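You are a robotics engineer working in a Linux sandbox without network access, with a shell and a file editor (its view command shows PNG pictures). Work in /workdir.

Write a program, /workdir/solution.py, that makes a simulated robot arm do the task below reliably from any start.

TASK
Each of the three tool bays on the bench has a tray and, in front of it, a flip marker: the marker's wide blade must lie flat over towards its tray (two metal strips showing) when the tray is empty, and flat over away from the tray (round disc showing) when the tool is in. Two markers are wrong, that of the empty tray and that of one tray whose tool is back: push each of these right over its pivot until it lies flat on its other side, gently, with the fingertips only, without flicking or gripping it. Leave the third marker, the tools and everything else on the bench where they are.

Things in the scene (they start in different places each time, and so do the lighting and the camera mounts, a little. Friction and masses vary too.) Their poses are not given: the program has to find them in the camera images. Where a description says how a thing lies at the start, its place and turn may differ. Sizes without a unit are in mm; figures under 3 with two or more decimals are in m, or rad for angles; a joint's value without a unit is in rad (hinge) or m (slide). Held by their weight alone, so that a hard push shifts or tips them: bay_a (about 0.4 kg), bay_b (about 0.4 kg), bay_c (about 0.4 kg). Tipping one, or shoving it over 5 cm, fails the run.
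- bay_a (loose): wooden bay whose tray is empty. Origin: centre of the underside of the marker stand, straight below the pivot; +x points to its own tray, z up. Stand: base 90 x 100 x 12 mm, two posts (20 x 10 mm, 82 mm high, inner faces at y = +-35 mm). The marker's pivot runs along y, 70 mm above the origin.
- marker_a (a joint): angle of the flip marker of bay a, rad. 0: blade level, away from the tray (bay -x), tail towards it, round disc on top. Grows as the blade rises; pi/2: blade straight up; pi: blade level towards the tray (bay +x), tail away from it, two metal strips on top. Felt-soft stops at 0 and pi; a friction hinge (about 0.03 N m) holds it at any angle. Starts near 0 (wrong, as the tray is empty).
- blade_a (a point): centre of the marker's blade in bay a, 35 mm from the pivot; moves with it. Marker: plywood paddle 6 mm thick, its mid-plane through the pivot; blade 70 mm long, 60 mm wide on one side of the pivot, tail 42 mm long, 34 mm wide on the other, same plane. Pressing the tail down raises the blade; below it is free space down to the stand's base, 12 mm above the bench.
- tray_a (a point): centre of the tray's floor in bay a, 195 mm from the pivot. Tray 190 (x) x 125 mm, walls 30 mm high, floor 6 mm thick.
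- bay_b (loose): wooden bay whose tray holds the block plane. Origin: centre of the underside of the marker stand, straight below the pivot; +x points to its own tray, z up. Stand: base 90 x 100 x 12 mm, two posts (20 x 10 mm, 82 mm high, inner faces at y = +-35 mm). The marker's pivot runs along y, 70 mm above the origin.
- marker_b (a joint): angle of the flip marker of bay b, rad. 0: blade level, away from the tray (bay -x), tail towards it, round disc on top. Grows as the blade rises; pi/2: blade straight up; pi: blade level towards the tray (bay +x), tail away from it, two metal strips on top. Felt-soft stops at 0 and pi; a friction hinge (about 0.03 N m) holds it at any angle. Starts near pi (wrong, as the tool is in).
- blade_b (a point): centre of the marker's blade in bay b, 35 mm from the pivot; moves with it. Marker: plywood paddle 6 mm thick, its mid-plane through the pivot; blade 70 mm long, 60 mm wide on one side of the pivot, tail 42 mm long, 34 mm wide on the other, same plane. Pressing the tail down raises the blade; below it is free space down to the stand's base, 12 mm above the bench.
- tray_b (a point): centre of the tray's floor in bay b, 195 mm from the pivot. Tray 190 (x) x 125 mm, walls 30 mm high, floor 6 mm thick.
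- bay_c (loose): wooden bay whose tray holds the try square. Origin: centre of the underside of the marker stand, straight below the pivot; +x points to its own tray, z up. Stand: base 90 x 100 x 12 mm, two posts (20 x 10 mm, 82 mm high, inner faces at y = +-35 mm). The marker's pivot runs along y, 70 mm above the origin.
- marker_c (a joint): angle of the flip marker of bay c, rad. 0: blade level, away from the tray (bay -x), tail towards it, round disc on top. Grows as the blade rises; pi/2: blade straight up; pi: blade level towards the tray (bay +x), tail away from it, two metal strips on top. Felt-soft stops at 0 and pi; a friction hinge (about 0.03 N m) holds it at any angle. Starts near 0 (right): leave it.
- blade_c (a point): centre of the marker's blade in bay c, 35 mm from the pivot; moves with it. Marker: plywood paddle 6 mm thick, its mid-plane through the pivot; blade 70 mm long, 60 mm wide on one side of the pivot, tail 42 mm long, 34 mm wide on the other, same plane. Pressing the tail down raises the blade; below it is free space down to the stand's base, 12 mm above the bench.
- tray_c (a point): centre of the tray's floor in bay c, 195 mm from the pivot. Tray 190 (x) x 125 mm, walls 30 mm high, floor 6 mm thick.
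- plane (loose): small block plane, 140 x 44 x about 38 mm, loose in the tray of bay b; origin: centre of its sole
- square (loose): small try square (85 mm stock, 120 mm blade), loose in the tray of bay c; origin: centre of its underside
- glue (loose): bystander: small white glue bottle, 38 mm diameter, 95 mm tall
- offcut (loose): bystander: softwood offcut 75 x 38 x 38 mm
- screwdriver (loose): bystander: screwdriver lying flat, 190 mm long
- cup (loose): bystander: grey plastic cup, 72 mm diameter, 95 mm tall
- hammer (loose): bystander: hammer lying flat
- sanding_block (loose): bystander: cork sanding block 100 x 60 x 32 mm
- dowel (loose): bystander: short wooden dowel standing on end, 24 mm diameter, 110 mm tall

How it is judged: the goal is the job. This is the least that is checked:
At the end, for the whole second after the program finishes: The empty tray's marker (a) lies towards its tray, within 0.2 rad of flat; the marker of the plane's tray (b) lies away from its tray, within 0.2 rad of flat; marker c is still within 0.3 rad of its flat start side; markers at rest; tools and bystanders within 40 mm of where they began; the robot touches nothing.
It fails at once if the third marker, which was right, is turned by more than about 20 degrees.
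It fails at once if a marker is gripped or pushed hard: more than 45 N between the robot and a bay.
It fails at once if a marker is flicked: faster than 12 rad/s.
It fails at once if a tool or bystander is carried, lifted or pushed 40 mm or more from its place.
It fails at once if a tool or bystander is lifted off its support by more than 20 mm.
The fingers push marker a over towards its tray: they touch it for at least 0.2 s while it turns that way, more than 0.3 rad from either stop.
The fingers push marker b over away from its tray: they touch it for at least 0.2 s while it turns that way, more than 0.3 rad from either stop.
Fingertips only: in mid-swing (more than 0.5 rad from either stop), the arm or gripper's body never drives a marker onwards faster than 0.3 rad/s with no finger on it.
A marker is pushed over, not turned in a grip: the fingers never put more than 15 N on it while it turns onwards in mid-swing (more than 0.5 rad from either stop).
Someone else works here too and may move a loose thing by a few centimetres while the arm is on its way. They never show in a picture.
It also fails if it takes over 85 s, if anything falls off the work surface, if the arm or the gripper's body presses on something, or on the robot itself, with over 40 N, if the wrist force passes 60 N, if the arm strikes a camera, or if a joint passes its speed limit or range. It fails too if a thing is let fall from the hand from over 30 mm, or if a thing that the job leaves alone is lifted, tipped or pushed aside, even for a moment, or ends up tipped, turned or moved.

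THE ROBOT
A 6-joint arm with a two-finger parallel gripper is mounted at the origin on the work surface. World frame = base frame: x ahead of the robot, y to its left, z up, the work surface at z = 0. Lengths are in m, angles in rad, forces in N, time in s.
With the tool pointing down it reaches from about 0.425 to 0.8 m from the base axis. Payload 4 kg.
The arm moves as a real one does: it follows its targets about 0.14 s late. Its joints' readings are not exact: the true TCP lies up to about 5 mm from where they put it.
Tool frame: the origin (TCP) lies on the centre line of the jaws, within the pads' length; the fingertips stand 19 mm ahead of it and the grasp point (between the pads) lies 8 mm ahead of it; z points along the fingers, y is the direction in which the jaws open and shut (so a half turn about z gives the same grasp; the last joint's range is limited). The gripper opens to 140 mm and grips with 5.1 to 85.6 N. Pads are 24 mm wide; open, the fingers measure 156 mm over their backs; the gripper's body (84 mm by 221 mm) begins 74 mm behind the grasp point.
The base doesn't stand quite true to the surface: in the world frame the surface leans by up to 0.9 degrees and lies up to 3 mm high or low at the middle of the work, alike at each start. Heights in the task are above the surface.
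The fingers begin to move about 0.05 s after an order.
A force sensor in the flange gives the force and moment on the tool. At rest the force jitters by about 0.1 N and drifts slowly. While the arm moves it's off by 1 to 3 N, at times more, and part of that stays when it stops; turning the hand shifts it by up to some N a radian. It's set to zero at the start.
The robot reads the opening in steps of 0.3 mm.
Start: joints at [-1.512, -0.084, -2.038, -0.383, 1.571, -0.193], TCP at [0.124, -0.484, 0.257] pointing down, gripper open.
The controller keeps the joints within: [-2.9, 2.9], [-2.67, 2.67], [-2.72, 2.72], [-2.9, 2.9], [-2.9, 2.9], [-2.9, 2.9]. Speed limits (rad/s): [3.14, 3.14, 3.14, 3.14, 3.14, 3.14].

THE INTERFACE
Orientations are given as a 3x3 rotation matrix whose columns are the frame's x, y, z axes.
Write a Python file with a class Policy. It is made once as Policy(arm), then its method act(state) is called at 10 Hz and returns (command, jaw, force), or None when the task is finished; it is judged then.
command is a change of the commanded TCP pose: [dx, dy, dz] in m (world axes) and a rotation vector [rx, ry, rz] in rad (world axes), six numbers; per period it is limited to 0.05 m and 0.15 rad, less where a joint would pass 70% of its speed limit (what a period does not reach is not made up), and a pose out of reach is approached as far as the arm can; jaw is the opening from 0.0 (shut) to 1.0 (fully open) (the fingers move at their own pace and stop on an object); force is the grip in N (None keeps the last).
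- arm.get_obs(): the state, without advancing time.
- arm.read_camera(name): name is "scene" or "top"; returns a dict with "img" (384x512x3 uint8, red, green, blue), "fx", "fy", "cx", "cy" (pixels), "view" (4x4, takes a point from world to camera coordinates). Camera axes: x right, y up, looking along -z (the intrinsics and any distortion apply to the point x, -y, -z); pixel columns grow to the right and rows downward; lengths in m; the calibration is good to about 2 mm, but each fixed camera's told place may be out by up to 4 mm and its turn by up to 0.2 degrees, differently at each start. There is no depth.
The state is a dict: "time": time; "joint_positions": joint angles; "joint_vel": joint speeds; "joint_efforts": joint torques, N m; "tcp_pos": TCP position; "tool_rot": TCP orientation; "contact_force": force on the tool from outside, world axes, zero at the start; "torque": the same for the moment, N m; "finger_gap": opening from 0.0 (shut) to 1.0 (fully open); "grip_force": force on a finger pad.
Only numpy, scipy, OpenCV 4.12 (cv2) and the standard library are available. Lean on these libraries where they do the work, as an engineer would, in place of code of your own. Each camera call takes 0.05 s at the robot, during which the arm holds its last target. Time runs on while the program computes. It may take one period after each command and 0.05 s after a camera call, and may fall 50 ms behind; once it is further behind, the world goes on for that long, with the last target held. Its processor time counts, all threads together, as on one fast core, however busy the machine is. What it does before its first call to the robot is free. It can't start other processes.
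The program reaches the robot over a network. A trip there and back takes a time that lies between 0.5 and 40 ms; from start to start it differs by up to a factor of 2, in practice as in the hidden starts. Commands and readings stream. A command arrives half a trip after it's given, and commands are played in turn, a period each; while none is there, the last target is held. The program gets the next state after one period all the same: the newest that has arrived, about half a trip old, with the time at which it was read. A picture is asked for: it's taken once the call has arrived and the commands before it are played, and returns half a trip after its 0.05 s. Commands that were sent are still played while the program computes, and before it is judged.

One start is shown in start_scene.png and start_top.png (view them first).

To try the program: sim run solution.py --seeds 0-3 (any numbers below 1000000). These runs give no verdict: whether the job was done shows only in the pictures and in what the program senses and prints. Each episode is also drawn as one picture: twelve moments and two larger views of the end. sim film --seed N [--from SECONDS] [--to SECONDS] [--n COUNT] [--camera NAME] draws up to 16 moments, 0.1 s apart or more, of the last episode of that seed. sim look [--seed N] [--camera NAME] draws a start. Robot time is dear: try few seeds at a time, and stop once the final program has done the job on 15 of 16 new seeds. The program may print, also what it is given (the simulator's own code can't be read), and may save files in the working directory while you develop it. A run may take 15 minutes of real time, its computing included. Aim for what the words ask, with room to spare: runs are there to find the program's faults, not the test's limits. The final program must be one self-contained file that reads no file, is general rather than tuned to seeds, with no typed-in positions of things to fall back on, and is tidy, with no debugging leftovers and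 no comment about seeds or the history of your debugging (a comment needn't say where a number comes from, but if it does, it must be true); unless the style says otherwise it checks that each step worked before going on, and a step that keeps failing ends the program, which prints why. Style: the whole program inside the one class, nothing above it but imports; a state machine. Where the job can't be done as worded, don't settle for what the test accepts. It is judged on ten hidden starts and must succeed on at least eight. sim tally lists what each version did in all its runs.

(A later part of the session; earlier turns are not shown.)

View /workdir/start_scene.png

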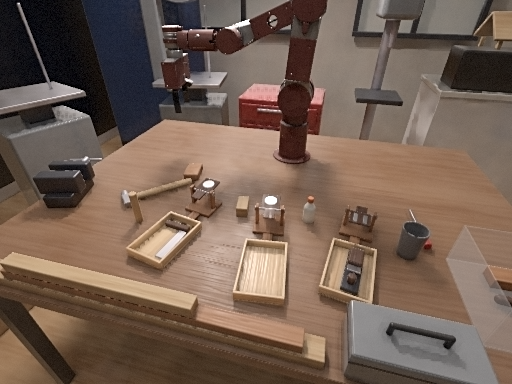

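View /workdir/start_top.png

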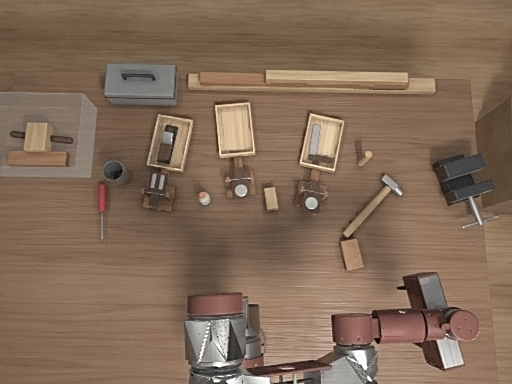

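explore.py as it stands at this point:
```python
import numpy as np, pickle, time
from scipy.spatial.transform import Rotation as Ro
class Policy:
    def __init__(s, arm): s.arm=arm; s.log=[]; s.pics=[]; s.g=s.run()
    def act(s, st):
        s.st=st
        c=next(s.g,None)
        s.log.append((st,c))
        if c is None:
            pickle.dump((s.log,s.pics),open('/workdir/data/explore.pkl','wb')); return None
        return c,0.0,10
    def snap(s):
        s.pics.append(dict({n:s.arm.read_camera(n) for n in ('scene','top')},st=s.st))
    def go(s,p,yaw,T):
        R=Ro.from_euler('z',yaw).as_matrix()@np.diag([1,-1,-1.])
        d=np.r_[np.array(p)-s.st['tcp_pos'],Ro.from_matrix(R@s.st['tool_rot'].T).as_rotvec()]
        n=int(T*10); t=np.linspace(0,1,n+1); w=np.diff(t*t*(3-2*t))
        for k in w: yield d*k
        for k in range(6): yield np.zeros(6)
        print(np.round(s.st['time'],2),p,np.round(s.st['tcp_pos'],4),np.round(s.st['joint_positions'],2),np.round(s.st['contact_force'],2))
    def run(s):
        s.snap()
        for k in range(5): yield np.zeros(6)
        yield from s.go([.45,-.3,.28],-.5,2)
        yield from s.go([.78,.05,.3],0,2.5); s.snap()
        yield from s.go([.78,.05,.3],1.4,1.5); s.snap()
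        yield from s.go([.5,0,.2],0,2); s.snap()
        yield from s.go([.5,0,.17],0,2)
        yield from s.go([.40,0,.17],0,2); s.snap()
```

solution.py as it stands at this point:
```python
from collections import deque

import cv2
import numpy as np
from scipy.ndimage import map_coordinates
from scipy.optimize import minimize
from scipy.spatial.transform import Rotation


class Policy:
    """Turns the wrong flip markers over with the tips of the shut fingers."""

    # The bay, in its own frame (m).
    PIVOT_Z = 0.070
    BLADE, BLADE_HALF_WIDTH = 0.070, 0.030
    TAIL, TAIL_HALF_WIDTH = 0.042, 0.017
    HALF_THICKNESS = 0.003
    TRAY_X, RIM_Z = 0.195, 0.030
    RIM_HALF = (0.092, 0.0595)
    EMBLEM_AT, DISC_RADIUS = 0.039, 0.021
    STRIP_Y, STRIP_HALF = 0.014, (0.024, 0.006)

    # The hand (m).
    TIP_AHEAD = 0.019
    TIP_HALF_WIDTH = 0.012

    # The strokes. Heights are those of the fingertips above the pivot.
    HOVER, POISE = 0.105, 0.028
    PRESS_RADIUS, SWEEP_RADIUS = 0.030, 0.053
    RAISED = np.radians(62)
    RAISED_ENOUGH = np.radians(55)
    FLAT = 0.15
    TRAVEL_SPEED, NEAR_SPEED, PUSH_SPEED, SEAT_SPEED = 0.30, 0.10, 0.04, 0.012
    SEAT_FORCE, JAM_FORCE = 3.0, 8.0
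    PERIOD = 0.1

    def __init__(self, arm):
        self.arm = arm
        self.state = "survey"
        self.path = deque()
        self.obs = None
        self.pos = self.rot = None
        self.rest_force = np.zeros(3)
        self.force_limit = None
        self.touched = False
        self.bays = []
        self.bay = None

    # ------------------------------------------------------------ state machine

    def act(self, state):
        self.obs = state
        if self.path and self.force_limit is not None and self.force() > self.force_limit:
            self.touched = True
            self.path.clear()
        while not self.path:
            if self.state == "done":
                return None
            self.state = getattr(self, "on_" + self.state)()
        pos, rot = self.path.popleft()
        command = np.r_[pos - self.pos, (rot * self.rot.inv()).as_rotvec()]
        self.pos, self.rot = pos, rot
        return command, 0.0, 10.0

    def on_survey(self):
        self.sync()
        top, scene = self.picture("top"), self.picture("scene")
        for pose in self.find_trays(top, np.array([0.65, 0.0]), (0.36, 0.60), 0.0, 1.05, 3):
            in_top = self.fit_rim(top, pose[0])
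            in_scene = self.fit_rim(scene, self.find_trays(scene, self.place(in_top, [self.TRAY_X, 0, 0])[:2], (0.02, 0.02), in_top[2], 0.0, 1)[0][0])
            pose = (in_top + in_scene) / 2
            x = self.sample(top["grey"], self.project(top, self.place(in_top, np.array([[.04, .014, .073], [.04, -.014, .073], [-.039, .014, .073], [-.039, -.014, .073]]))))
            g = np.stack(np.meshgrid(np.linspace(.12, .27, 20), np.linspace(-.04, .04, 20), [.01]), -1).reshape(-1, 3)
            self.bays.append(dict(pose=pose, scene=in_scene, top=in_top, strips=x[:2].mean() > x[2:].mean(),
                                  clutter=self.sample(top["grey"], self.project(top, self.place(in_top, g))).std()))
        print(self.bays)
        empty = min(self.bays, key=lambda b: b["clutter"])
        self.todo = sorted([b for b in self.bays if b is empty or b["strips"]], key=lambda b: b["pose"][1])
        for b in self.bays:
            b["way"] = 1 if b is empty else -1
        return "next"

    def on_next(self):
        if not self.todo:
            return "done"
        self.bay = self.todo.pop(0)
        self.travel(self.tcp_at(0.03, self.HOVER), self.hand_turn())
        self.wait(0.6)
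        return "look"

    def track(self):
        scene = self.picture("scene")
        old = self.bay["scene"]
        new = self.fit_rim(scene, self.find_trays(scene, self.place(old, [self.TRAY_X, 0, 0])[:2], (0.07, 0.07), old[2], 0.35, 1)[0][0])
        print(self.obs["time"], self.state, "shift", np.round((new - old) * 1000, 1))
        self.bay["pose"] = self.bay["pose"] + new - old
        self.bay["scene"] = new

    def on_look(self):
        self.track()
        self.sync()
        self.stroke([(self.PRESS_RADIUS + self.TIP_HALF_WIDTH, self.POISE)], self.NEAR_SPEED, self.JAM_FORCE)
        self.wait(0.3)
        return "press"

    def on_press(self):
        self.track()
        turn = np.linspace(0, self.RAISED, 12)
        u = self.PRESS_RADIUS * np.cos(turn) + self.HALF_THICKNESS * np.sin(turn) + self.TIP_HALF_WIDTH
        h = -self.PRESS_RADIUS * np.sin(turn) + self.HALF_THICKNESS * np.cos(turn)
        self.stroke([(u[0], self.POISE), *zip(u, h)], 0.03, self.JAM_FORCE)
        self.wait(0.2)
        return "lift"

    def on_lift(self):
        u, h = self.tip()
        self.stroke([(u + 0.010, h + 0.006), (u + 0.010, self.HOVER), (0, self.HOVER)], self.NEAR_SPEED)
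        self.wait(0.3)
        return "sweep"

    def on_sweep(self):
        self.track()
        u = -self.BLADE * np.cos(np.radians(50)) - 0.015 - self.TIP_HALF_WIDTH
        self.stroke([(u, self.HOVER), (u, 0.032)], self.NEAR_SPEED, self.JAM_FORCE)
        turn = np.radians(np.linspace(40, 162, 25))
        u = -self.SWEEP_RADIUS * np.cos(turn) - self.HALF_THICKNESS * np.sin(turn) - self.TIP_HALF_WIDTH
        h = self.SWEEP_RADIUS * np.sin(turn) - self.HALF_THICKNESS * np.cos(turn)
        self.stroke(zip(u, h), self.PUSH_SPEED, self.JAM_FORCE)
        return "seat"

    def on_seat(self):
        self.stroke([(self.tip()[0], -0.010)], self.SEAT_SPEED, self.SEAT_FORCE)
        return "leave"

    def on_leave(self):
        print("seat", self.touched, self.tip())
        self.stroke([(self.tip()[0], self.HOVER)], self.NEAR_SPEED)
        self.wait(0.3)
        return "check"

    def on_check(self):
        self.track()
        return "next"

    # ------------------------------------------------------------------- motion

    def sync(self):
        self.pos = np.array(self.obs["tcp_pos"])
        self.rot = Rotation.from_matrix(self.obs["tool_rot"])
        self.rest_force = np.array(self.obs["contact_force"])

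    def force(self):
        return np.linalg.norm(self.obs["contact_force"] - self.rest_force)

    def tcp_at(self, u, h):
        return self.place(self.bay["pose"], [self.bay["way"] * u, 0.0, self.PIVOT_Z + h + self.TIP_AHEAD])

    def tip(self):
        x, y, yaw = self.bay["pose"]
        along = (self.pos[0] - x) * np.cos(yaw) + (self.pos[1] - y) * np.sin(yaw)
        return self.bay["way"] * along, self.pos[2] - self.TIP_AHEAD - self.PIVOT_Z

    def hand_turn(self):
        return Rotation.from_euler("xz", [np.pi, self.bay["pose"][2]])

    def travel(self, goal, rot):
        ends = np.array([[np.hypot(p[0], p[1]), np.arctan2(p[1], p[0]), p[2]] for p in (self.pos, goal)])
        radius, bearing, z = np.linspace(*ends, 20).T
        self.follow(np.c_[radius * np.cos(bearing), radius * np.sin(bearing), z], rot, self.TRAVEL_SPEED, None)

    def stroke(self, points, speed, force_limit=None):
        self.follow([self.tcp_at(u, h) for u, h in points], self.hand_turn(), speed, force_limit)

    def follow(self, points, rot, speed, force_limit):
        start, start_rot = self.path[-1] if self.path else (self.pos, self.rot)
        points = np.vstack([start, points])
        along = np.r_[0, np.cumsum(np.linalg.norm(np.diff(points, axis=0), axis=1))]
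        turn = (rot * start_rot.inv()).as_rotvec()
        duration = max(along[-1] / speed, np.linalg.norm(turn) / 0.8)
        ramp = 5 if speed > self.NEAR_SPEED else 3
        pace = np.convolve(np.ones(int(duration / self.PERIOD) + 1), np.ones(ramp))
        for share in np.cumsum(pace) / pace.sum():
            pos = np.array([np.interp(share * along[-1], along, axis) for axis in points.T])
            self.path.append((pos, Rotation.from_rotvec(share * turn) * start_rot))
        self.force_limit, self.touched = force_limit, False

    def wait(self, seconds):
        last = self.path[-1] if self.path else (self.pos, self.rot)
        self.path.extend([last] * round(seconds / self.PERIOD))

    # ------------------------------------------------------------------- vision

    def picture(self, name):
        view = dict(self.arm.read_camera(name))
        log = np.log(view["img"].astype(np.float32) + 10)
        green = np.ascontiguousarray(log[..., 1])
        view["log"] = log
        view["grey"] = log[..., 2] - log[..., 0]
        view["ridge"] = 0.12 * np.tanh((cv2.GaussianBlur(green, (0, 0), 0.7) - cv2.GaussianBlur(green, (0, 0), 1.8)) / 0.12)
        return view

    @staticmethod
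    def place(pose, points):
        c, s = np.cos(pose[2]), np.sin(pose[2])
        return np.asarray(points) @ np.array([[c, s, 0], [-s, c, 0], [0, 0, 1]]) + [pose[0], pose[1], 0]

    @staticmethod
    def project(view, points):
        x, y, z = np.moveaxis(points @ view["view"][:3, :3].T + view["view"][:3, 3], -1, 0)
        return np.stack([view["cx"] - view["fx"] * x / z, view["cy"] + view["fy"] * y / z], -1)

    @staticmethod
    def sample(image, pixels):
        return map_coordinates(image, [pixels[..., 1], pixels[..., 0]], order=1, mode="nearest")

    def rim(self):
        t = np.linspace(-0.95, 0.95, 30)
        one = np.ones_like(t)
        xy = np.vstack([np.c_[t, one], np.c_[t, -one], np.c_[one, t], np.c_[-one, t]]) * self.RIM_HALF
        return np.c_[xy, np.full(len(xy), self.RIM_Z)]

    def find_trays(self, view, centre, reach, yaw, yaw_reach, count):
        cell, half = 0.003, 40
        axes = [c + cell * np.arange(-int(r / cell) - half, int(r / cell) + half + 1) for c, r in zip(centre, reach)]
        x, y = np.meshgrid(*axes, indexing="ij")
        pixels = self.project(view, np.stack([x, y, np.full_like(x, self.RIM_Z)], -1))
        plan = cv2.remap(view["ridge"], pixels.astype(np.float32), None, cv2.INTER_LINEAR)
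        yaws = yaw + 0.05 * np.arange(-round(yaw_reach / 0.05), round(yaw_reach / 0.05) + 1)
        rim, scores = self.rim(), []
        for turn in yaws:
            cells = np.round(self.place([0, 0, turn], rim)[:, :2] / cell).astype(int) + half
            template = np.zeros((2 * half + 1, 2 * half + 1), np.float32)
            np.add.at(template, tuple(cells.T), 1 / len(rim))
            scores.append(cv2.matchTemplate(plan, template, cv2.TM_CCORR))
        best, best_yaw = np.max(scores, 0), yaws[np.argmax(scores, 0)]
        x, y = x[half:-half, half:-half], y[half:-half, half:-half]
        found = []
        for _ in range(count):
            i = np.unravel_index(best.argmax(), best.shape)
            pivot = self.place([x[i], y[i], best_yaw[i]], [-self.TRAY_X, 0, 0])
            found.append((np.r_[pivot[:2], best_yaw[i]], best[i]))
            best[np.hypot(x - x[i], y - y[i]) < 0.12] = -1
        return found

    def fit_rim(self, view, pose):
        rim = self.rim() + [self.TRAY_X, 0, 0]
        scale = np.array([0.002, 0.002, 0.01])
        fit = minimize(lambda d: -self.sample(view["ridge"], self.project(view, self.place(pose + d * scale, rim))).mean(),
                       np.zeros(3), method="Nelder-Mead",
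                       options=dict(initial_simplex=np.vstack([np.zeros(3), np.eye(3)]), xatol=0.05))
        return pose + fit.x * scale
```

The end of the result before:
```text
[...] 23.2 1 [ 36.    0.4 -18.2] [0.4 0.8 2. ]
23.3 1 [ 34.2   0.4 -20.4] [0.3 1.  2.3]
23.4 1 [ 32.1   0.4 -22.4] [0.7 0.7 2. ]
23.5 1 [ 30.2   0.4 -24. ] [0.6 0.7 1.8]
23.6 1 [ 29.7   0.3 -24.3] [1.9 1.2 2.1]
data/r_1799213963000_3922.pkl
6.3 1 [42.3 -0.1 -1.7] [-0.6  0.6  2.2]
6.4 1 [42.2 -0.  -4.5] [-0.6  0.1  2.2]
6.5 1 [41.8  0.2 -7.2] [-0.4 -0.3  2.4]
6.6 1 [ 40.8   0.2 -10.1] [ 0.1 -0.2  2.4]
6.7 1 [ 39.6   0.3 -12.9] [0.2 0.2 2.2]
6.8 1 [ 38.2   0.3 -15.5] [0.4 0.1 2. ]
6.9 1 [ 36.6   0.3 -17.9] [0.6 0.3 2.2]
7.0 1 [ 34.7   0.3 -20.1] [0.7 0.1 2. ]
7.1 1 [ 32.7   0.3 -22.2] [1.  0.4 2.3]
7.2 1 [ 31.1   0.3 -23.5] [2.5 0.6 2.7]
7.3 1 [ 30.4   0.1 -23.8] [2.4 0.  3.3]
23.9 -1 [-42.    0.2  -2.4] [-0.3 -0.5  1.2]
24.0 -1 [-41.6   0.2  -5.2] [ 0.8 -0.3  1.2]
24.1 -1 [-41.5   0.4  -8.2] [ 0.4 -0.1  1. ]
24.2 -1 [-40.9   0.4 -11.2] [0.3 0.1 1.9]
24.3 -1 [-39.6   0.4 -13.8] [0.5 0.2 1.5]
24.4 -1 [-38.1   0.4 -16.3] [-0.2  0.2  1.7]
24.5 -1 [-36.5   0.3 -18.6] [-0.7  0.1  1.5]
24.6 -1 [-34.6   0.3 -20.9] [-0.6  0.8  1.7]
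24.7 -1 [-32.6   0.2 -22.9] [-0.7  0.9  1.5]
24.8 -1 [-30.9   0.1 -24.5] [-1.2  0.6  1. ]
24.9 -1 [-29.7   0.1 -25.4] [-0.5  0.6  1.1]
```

```bash
cd /workdir; cat > p2.py <<'E'
import pickle,glob,cv2,time,numpy as np
from solution import Policy
np.set_printoptions(precision=1,suppress=True,linewidth=200)
class Arm:
    def read_camera(s,n): return s.c
class P(Policy):
    def pic(s,c):
        s.arm.c=c; v=s.picture('x')
        sm=cv2.GaussianBlur(np.sqrt(c['img'].astype('f4')),(0,0),.6)
        gx,gy=cv2.Scharr(sm,-1,1,0)/32,cv2.Scharr(sm,-1,0,1)/32
        v['tensor']=np.dstack([(gx*gx).mean(2),(gx*gy).mean(2),(gy*gy).mean(2)])
        v['eye']=np.linalg.inv(c['view'])[:3,3]
        return v
    def outline(s,angle,eye):
        along=np.array([-np.cos(angle),0,np.sin(angle)]);across=np.array([0,1.,0]);face=np.array([np.sin(angle),0,np.cos(angle)])
        pivot=np.array([0,0,s.PIVOT_Z]);sight=eye-pivot;side=np.sign(face@sight)
        B,b,T,t=s.BLADE,s.BLADE_HALF_WIDTH,s.TAIL,s.TAIL_HALF_WIDTH
        seg=[((.012,-b),(B,-b)),((B,-b),(B,b)),((B,b),(.012,b)),((-.006,t),(-T,t)),((-T,t),(-T,-t)),((-T,-t),(-.006,-t))]
        n0=len(seg)
        if side>0:
            a=np.linspace(0,2*np.pi,17);c=np.c_[s.EMBLEM_AT+s.DISC_RADIUS*np.cos(a),s.DISC_RADIUS*np.sin(a)];seg+=list(zip(c[:-1],c[1:]))
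        else:
            for y in(-s.STRIP_Y,s.STRIP_Y):
                c=np.array([(1,1),(1,-1),(-1,-1),(-1,1),(1,1)])*s.STRIP_HALF+(s.EMBLEM_AT,y);seg+=list(zip(c[:-1],c[1:]))
        pts=[];tan=[];M=np.array([along,across])
        for i,(p,q) in enumerate(seg):
            p,q=np.array(p),np.array(q);d=q-p;n=max(1,round(np.linalg.norm(d)/.005))
            lift=side*s.HALF_THICKNESS
            if i<n0 and np.array([d[1],-d[0]])@M@sight>0: lift=-lift
            pts.append((p+np.outer((np.arange(n)+.5)/n,d))@M+pivot+lift*face);tan.append(np.tile(d@M,(n,1)))
        return np.vstack(pts),np.vstack(tan)
    def fit_marker(s,v,pose,angles,reach,step):
        eye=s.place([0,0,-pose[2]],v['eye']-[pose[0],pose[1],0])
        g=np.arange(-reach,reach+1e-9,step);sh=np.stack(np.meshgrid(g,g,[0]),-1).reshape(-1,1,3)
        S=[]
        for a in angles:
            p,t=s.outline(a,eye);p0=s.place(pose,p)
            d=s.project(v,s.place(pose,p+.01*t))-s.project(v,p0);d/=np.linalg.norm(d,axis=1,keepdims=True)
            J=cv2.remap(v['tensor'],s.project(v,p0+sh).astype('f4'),None,1)
            e=J[...,0]*d[:,1]**2-2*J[...,1]*d[:,0]*d[:,1]+J[...,2]*d[:,0]**2
            S.append((np.maximum(e,0)**.25).mean(1))
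        S=np.array(S);i,j=np.unravel_index(S.argmax(),S.shape)
        return angles[i],sh[j,0,:2],S[i,j],S.max(1)
    def finger(s,v,obs):
        R=obs['tool_rot'];tip=obs['tcp_pos']+R[:,2]*.019
        c=np.array([(x*.012,y*w,z) for x in(-1,1) for y in(-1,1) for w,z in((.008,0),(.013,-.05))])@R.T+tip
        px=s.project(v,c);o=np.floor(px.min(0)).astype(int)-4;K=5
        size=(np.ceil(px.max(0)).astype(int)+4-o)*K
        m=np.zeros(size[::-1],'u1');cv2.fillConvexPoly(m,cv2.convexHull(np.round(((px-o+.5)*K-.5)*16).astype('i4')),1,shift=4)
        m=m.astype('f4');k=cv2.GaussianBlur(m,(0,0),K*1.)-cv2.GaussianBlur(m,(0,0),K*.5)
        top=int((s.project(v,tip-.035*R[:,2])[1]-o[1])*K);k[:top]=0;k/=np.abs(k).sum()
        N=7;crop=v['img'][o[1]-N:o[1]+size[1]//K+N,o[0]-N:o[0]+size[0]//K+N,0].astype('f4')
        crop=cv2.resize(np.minimum(crop,110),None,fx=K,fy=K,interpolation=cv2.INTER_CUBIC)
        r=cv2.matchTemplate(crop,k,cv2.TM_CCORR);_,mx,_,loc=cv2.minMaxLoc(r)
        return np.array(loc)/K-N,mx
p=P(Arm())
if __name__=='__main__':
  A=np.radians(np.arange(-6,187,3))
  for f in sorted(glob.glob('data/r_*')):
    log,pics=pickle.load(open(f,'rb'));print(f)
    for q in pics:
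        if q['bay'] is None: continue
        v=p.pic(q['cam']);t=time.time();b=q['bay']
        a,sh,sc,prof=p.fit_marker(v,b['scene'],A,.006,.001)
        off,m=p.finger(v,q['obs'])
        w=dict(v);w['cx']+=off[0];w['cy']+=off[1]
        def back(w,u,z):
            d=w['view'][:3,:3].T@[(u[0]-w['cx'])/w['fx'],-(u[1]-w['cy'])/w['fy'],-1];return w['eye']+d*(z-w['eye'][2])/d[2]
        piv=back(w,p.project(v,np.r_[b['scene'][:2]+sh,.07]),.072)
        print(q['state'],b['way'],np.degrees(a).round(),sh*1000,'%.2f %.2f'%(sc,prof[abs(A-a)>.5].max()),'finger',off,round(m),'pivot err',p.place([0,0,-b['pose'][2]],piv-np.r_[b['pose'][:2],0])[:2]*1000,round(time.time()-t,2))
  for f in sorted(glob.glob('data/g_*')):
    d=pickle.load(open(f,'rb'));top,sc=p.pic(d['top']),p.pic(d['scene'])
    for pose,_ in p.find_trays(top,np.array([.65,0]),(.36,.6),0,1.05,3):
        t=p.fit_rim(top,pose);c,k=p.find_trays(sc,p.place(t,[.195,0,0])[:2],(.02,.02),t[2],0,1)[0];s=p.fit_rim(sc,c)
        out=[t*1000,(s-t)*1000,'%.3f %.3f'%(_,k)]
        for v,ps in((top,t),(sc,s)):
            a,sh,m,prof=p.fit_marker(v,ps,A,.006,.001);out+=['|',np.degrees(a).round(),sh*1000,'%.2f %.2f'%(m,prof[abs(A-a)>.5].max())]
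        print(*out)
E
python3 p2.py
```

```text
data/r_1799213962514_3920.pkl
look -1 177.0 [ 0. -1.] 0.93 0.72 finger [-1.6 -1. ] 31 pivot err [10.9  0.6] 0.08
press -1 177.0 [ 0. -1.] 0.94 0.72 finger [-2.8 -7. ] 31 pivot err [42.7 10. ] 0.07
sweep -1 126.0 [-1. -1.] 1.20 0.79 finger [-3.2 -7. ] 30 pivot err [41.9 11.5] 0.07
check -1 -3.0 [-5. -4.] 0.97 0.71 finger [-2.8 -7. ] 33 pivot err [37.6  8.3] 0.07
look 1 0.0 [-6.  0.] 0.95 0.72 finger [-2.4 -7. ] 27 pivot err [34.9 10.8] 0.07
press 1 -3.0 [-6.  0.] 1.00 0.93 finger [-2.2 -7. ] 31 pivot err [35.  10.2] 0.07
sweep 1 66.0 [-2. -1.] 1.34 1.26 finger [-2.4 -7. ] 26 pivot err [38.7 10.1] 0.07
check 1 180.0 [1. 0.] 1.04 0.79 finger [-2.4 -7. ] 26 pivot err [41.4 11.3] 0.07
data/r_1799213963000_3922.pkl
look 1 6.0 [-4. -3.] 1.00 0.80 finger [-2. -7.] 24 pivot err [31.8  4.8] 0.07
press 1 6.0 [-4. -3.] 0.95 0.81 finger [-2. -7.] 22 pivot err [31.8  4.9] 0.07
sweep 1 54.0 [-6. -5.] 1.04 0.95 finger [-1.8 -7. ] 24 pivot err [29.2  3.3] 0.07
check 1 180.0 [-1. -2.] 0.93 0.68 finger [-2.  -6.8] 23 pivot err [33.9  4.6] 0.07
look -1 174.0 [-3.  0.] 1.10 0.78 finger [ 0.4 -7. ] 22 pivot err [30.6 -2.1] 0.07
press -1 174.0 [-3.  0.] 1.11 0.89 finger [ 0.6 -7. ] 21 pivot err [30.8 -2.7] 0.07
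sweep -1 117.0 [-3.  0.] 1.26 0.94 finger [ 0.4 -7. ] 21 pivot err [30.6 -2.1] 0.07
check -1 3.0 [-2.  0.] 1.03 0.80 finger [ 0.4 -7. ] 22 pivot err [31.5 -2. ] 0.07
[ 530.4 -249.6  199.7] [ 7.4 -9.4  1.8] 0.106 0.098 | 183.0 [ 3. -2.] 1.01 0.96 | 177.0 [ 0. -1.] 0.85 0.65
[513.6 269.2  12.4] [ 8.3 -9.3  1.3] 0.105 0.087 | 0.0 [3. 2.] 0.96 0.81 | 144.0 [-5.  5.] 0.88 0.87
[495.7  18.7 -79.8] [ 7.6 -9.6  5.3] 0.104 0.090 | -6.0 [ 3. -1.] 0.99 0.90 | 0.0 [-6.  0.] 0.98 0.73
[487.7 274.5 -67.3] [-9.7 -0.6 -1.3] 0.107 0.098 | 81.0 [ 0. -6.] 1.29 1.14 | 174.0 [-3.  0.] 1.07 0.77
[537.2  17.  302.5] [-10.1  -1.6  -3.1] 0.101 0.090 | -3.0 [1. 0.] 1.02 0.82 | 3.0 [-3. -2.] 0.95 0.71
[ 547.4 -245.   429.3] [-10.3  -3.5  -2.1] 0.100 0.094 | 3.0 [ 1. -1.] 1.07 0.87 | 6.0 [-4. -3.] 0.98 0.78
[ 541.3 -263.5 -108.7] [-2.   3.3  2.1] 0.107 0.084 | 180.0 [ 1. -1.] 1.09 1.04 | 174.0 [-1. -2.] 0.66 0.60
[ 490.3   11.8 -227.4] [-0.8  4.2 -1.2] 0.105 0.090 | 9.0 [-1.  1.] 0.98 0.81 | 9.0 [-2. -1.] 0.88 0.65
[498.9 164.7 -29.6] [-0.2  2.   1.6] 0.103 0.095 | 6.0 [-1. -1.] 1.04 0.88 | 3.0 [ 0. -1.] 0.85 0.70
[455.   26.7 205.1] [-0.2 -3.2  5.3] 0.104 0.100 | 6.0 [1. 0.] 1.02 0.82 | 9.0 [-2.  0.] 0.99 0.81
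[ 466.6 -267.   -38.1] [-0.5 -5.4  6. ] 0.101 0.086 | -3.0 [ 1. -2.] 0.96 0.77 | 3.0 [-4. -3.] 0.90 0.77
[432.6 266.  322.8] [-0.9 -0.7 -0.7] 0.099 0.106 | 186.0 [1. 2.] 1.13 1.08 | 177.0 [0. 0.] 1.12 0.84
[ 452.  -322.8  -48.2] [-6.1 -8.2  2.4] 0.097 0.090 | 180.0 [ 2. -2.] 1.05 1.00 | 174.0 [-4. -3.] 1.05 0.84
[ 493.7  -22.1 -212.6] [-5.9 -6.6 12.9] 0.094 0.089 | -6.0 [ 2. -1.] 0.87 0.81 | -3.0 [-6. -1.] 1.07 0.81
[443.3 263.5 -18.6] [-5.5 -1.2 -0.8] 0.089 0.086 | -6.0 [3. 1.] 0.94 0.87 | 3.0 [-3.  0.] 0.93 0.70
[487.1 269.  129.1] [ 2.9  1.6 -7.1] 0.098 0.099 | 78.0 [ 2. -5.] 1.09 0.98 | 171.0 [-1. -2.] 1.00 0.76
[ 522.8 -262.5  411.3] [ 2.6 -0.5  1.8] 0.092 0.095 | 81.0 [2. 3.] 0.82 0.81 | -3.0 [-6. -3.] 0.96 0.80
[550.6   1.3  57.1] [ 3.2 -0.7  4.5] 0.089 0.090 | 3.0 [ 2. -1.] 0.82 0.72 | 0.0 [-6. -1.] 0.95 0.94
[ 487.2 -255.7  -41.6] [2.2 2.6 3.8] 0.111 0.107 | 78.0 [1. 5.] 1.12 1.08 | 171.0 [-3.  1.] 1.04 0.81
[499.2 257.    3.8] [ 6.4  3.3 -6.2] 0.109 0.082 | -3.0 [2. 2.] 0.93 0.79 | 0.0 [2. 0.] 0.70 0.57
[ 537.3    3.1 -252.2] [4.6 2.8 5.5] 0.102 0.090 | 0.0 [1. 1.] 1.06 0.87 | -3.0 [-4.  0.] 0.92 0.79
[ 513.  -280.4 -570.7] [-9.1  1.7 -4.4] 0.101 0.065 | 0.0 [0. 1.] 1.01 0.80 | 0.0 [-4.  0.] 0.74 0.55
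[500.1 -67.8 184.8] [-6.6  3.9 -4.5] 0.094 0.077 | 78.0 [0. 2.] 1.25 1.19 | 177.0 [-6. -2.] 0.81 0.63
[531.8 261.9 -71.7] [-4.3  4.3 -6.3] 0.086 0.067 | 75.0 [ 2. -6.] 1.05 0.99 | 0.0 [-5.  0.] 0.89 0.89
[413.5 268.  307.6] [-8.5  1.2  1.4] 0.107 0.096 | 6.0 [0. 1.] 1.05 0.78 | 6.0 [-1.  0.] 1.08 0.85
[503.5  30.3 493.9] [-7.6 -0.1  3.4] 0.106 0.105 | 186.0 [1. 0.] 1.02 0.99 | 177.0 [1. 0.] 0.88 0.69
[ 513.3 -249.8  436.7] [-6.5 -1.6  7.7] 0.101 0.093 | 3.0 [ 1. -3.] 0.96 0.82 | 0.0 [ 0. -1.] 0.96 0.80
[ 471.4 -246.7 -296.1] [0.3 1.6 0.3] 0.107 0.098 | -3.0 [ 2. -2.] 0.94 0.84 | 3.0 [-2.  0.] 0.80 0.60
[ 391.   216.8 -344.7] [0.8 2.5 3.3] 0.105 0.094 | 87.0 [-1. -6.] 1.00 0.94 | 0.0 [-5.  1.] 0.96 0.70
[ 421.8   -9.6 -184.6] [0.3 2.5 0.9] 0.104 0.093 | 186.0 [1. 0.] 1.03 1.00 | 180.0 [0. 0.] 1.00 0.72
[466.2   9.2 293.5] [ 2.9 -1.6 -3.2] 0.103 0.101 | 186.0 [1. 0.] 1.05 1.02 | 180.0 [1. 1.] 0.94 0.77
[ 524.7 -229.4    4.1] [  1.9   0.1 -11.4] 0.096 0.089 | 9.0 [0. 2.] 1.05 1.03 | 6.0 [-2. -1.] 0.98 0.92
[449.9 329.1  13.7] [ 4.1 -3.3  5.2] 0.094 0.100 | 3.0 [1. 0.] 1.03 0.80 | 3.0 [-5.  2.] 1.08 0.77
[474.4 153.9 -95.8] [ 4.3 -2.4  5.6] 0.106 0.095 | 81.0 [ 1. -5.] 0.89 0.81 | 144.0 [-6.  1.] 0.96 0.90
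[ 538.4 -295.8  137. ] [ 2.7 -1.8  2.2] 0.099 0.098 | 78.0 [0. 6.] 1.32 1.01 | 174.0 [-3. -1.] 1.05 0.87
[485.7 -79.9 -74. ] [ 4.  -1.5  1.3] 0.097 0.098 | 78.0 [3. 4.] 0.83 0.82 | 0.0 [-6. -2.] 1.09 0.94
```

```bash
cd /workdir; cat > p3.py <<'E'
from p2 import *
acc={}
U,V=np.meshgrid(np.arange(.1,-.1,-.00025),np.arange(.06,-.06,-.00025),indexing='ij')
for f in sorted(glob.glob('data/g_*')):
    d=pickle.load(open(f,'rb'));top,sc=p.pic(d['top']),p.pic(d['scene'])
    for pose,_ in p.find_trays(top,np.array([.65,0]),(.36,.6),0,1.05,3):
        t=p.fit_rim(top,pose);c,k=p.find_trays(sc,p.place(t,[.195,0,0])[:2],(.02,.02),t[2],0,1)[0];s=p.fit_rim(sc,c)
        x=p.sample(top["grey"], p.project(top, p.place(t, np.array([[.04, .014, .073], [.04, -.014, .073], [-.039, .014, .073], [-.039, -.014, .073]]))))
        for n,v,ps in(('t',top,t),('s',sc,s)):
            acc.setdefault((n,x[:2].mean()>x[2:].mean()),[]).append(cv2.remap(v['img'][...,::-1].copy(),p.project(v,p.place(ps,np.stack([U,V,U*0+.073],-1))).astype('f4'),None,2).astype(float))
im=np.hstack([np.mean(acc[k],0) for k in sorted(acc)]).clip(0,255).astype('u1')
for u in(-70,-42,0,42,70): im[400-4*u,::6]=(0,255,0)
row=[]
for f in sorted(glob.glob('data/r_*')):
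    for q in pickle.load(open(f,'rb'))[1]:
        if q['state']!='look': continue
        v=q['cam'];R=q['obs']['tool_rot'];tip=q['obs']['tcp_pos']+R[:,2]*.019
        c=np.array([(x*.012,y*w,z) for x in(-1,1) for y in(-1,1) for w,z in((.008,0),(.013,-.05))])@R.T+tip
        px=p.project(v,c);o=p.project(v,tip).astype(int)-(20,30)
        i=cv2.resize(v['img'][o[1]:o[1]+40,o[0]:o[0]+40,::-1],None,fx=12,fy=12,interpolation=0)
        cv2.polylines(i,[cv2.convexHull(((px-o+.5)*12).astype('i4'))],True,(0,255,0));row.append(i)
cv2.imwrite('pics/a.png',np.vstack([im,np.hstack(row)]))
E
python3 p3.py
```

View /workdir/pics/a.png

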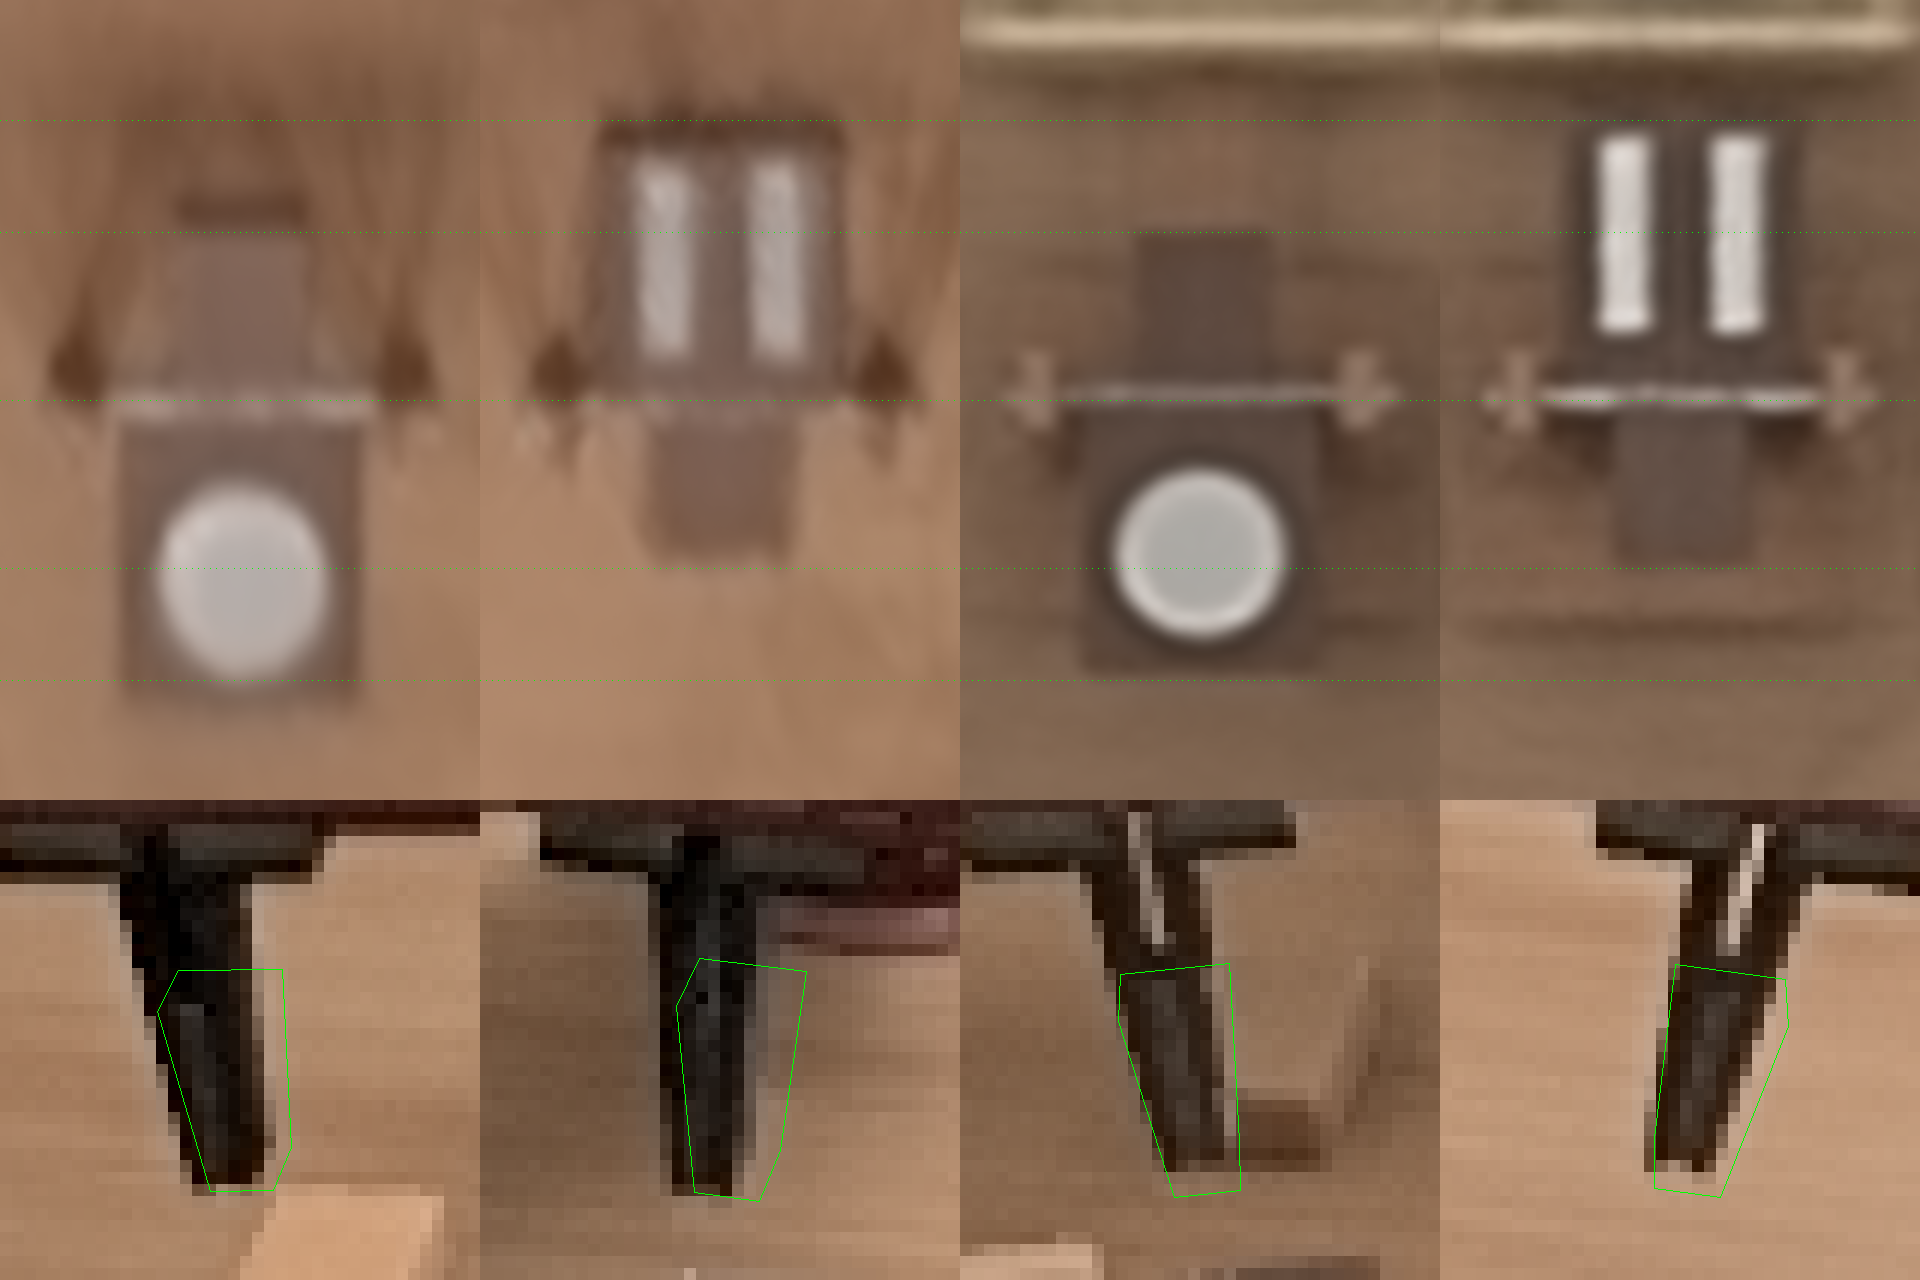

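```bash
cd /workdir; cat > p4.py <<'E'
from p2 import *
from scipy.optimize import minimize
def finger(v,obs,par,show=False):
    w0,w1,d1,hc,yc,xc=np.array(par)/1000
    R=obs['tool_rot'];tip=obs['tcp_pos']+R[:,2]*.019
    K,N=5,6
    parts=[p.project(v,np.array([(x*d,y*w,-z) for x in(-1,1) for y in(-1,1) for d,w,z in part])@R.T+tip) for part in(((.012,w0,0),(d1,w1,hc)),((xc,yc,hc),(xc,yc,hc+.03)))]
    px=np.vstack(parts);o=np.floor(px.min(0)).astype(int)-4;size=np.ceil(px.max(0)).astype(int)+4-o
    m=np.zeros(size[::-1]*K,'f4')
    for q in parts: cv2.fillConvexPoly(m,cv2.convexHull(np.round(((q-o+.5)*K-.5)*16).astype('i4')),1,shift=4)
    k=cv2.GaussianBlur(m,(0,0),K*1.)-cv2.GaussianBlur(m,(0,0),K*.5)
    top=int((p.project(v,tip-hc*R[:,2])[1]-o[1])*K);k[:top]=0;k-=(k.sum()/np.abs(k).sum())*np.abs(k);k/=np.sqrt((k*k).sum())
    crop=v['img'][o[1]-N:o[1]+size[1]+N,o[0]-N:o[0]+size[0]+N,0].astype('f4')
    crop=cv2.resize(np.clip(crop,50,120),None,fx=K,fy=K,interpolation=cv2.INTER_LINEAR)
    r=cv2.matchTemplate(crop,k,cv2.TM_CCORR);_,mx,_,loc=cv2.minMaxLoc(r);off=np.array(loc)/K-N
    if show:
        o=p.project(v,tip).astype(int)-(30,50)
        i=cv2.resize(v['img'][o[1]:o[1]+60,o[0]:o[0]+60,::-1],None,fx=6,fy=6,interpolation=0)
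        for q in parts: cv2.polylines(i,[cv2.convexHull(((q+off-o+.5)*6).astype('i4'))],True,(0,255,0))
        return off,mx,i
    return off,mx
D=[(q['cam'],q['obs']) for f in sorted(glob.glob('data/r_*')) for q in pickle.load(open(f,'rb'))[1] if q['bay'] is not None]
D+=[(q['scene'],q['st']) for q in pickle.load(open('data/explore.pkl','rb'))[1][1:]]
x=np.array([7,13,12,74,40,15.])
x=minimize(lambda x:-sum(finger(v,o,x)[1] for v,o in D),x,method='Nelder-Mead',options=dict(initial_simplex=x+np.vstack([np.zeros(6),2.5*np.eye(6)]),maxfev=250)).x
print(x);ims=[]
for v,o in D:
    off,mx,i=finger(v,o,x,True);print(off,mx);ims.append(i)
cv2.imwrite('pics/a.png',np.vstack([np.hstack(ims[i:i+5]) for i in range(0,20,5)]))
E
python3 p4.py
python3 - <<'E'
s=open('/workdir/explore.py').read()
s=s[:s.index('    def run(s):')].replace('explore.pkl','reach.pkl')+'''    def run(s):
        yield from s.go([.22,-.40,.2],-1.07,1)
        yield from s.go([.20,-.37,.07],-1.07,1.2)
        for r in (.395,.38,.372):
            yield from s.go([r*np.cos(1.07),-r*np.sin(1.07),.065],-1.07,.5); print(s.st['joint_efforts'].round(1))
        s.snap()
'''
open('/workdir/reach.py','w').write(s)
E
sim run reach.py --seeds 2
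```

View /workdir/pics/a.png

```text
[ 6.8 12.5 10.1 83.2 36.8 14.7]
[-2.  -0.8] 2243.10498046875
[-1.8 -0.8] 1957.13720703125
[-2.2 -1. ] 2319.208251953125
[-1.8 -0.6] 2278.0283203125
[-2.6 -0.2] 1672.06591796875
[-2.4 -0.2] 1992.80859375
[-2.8 -0.6] 1376.0633544921875
[-2.8 -0.4] 1680.283203125
[-1.4 -2.8] 2155.049072265625
[-1.2 -2.4] 1795.8006591796875
[-1.2 -2.6] 2019.3026123046875
[-1.4 -2.6] 2088.04052734375
[-0.6 -2.6] 2165.945556640625
[-0.4 -2.2] 1989.0640869140625
[-0.6 -2.6] 2186.84423828125
[-0.6 -2.6] 2153.13671875
[-1.4  0. ] 2657.504638671875
[-1.2  0.8] 1215.8499755859375
[-0.2 -0.4] 1819.9622802734375
[-0.2 -0.2] 1348.4307861328125
seed 2: ran (8.17 s)
  peaks (forces smoothed over 0.04 s; joint_speed as a share of its limit): {'wrist_N': 1.08, 'joint_speed': 0.26}
  printed:
    1.58 [0.22, -0.4, 0.2] [ 0.2201 -0.4049  0.2082] [-1.28 -0.14 -2.28 -0.59  1.57 -0.21] [-0.23 -0.1   0.06]
    3.38 [0.2, -0.37, 0.07] [ 0.2003 -0.3701  0.0702] [-1.3   0.25 -2.55 -1.24  1.57 -0.23] [ 0.32 -0.17  0.01]
    4.48 [np.float64(0.18964907046627097), np.float64(-0.3464941991884993), 0.065] [ 0.1895 -0.3463  0.0647] [-1.31  0.24 -2.64 -1.3   1.57 -0.24] [ 0.49 -0.15  0.13]
    [ -1.2 -25.3  10.4  -7.2  -0.1  -0.2]
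    5.58 [np.float64(0.18244720703084294), np.float64(-0.33333619162437905), 0.065] [ 0.1824 -0.3333  0.065 ] [-1.32  0.21 -2.69 -1.33  1.57 -0.25] [-0.04  0.    0.09]
    [ -1.2 -23.6   9.9  -7.2   0.1  -0.2]
    6.68 [np.float64(0.17860621319861467), np.float64(-0.32631858759018156), 0.065] [ 0.1786 -0.3263  0.065 ] [-1.33  0.2  -2.72 -1.34  1.57 -0.26] [ 0.3  -0.18 -0.4 ]
    [ -1.2 -22.7   9.7  -7.1   0.2  -0.2]
seed 2 drawn, picture: /workdir/pics/film_16_2.png
1 run
```

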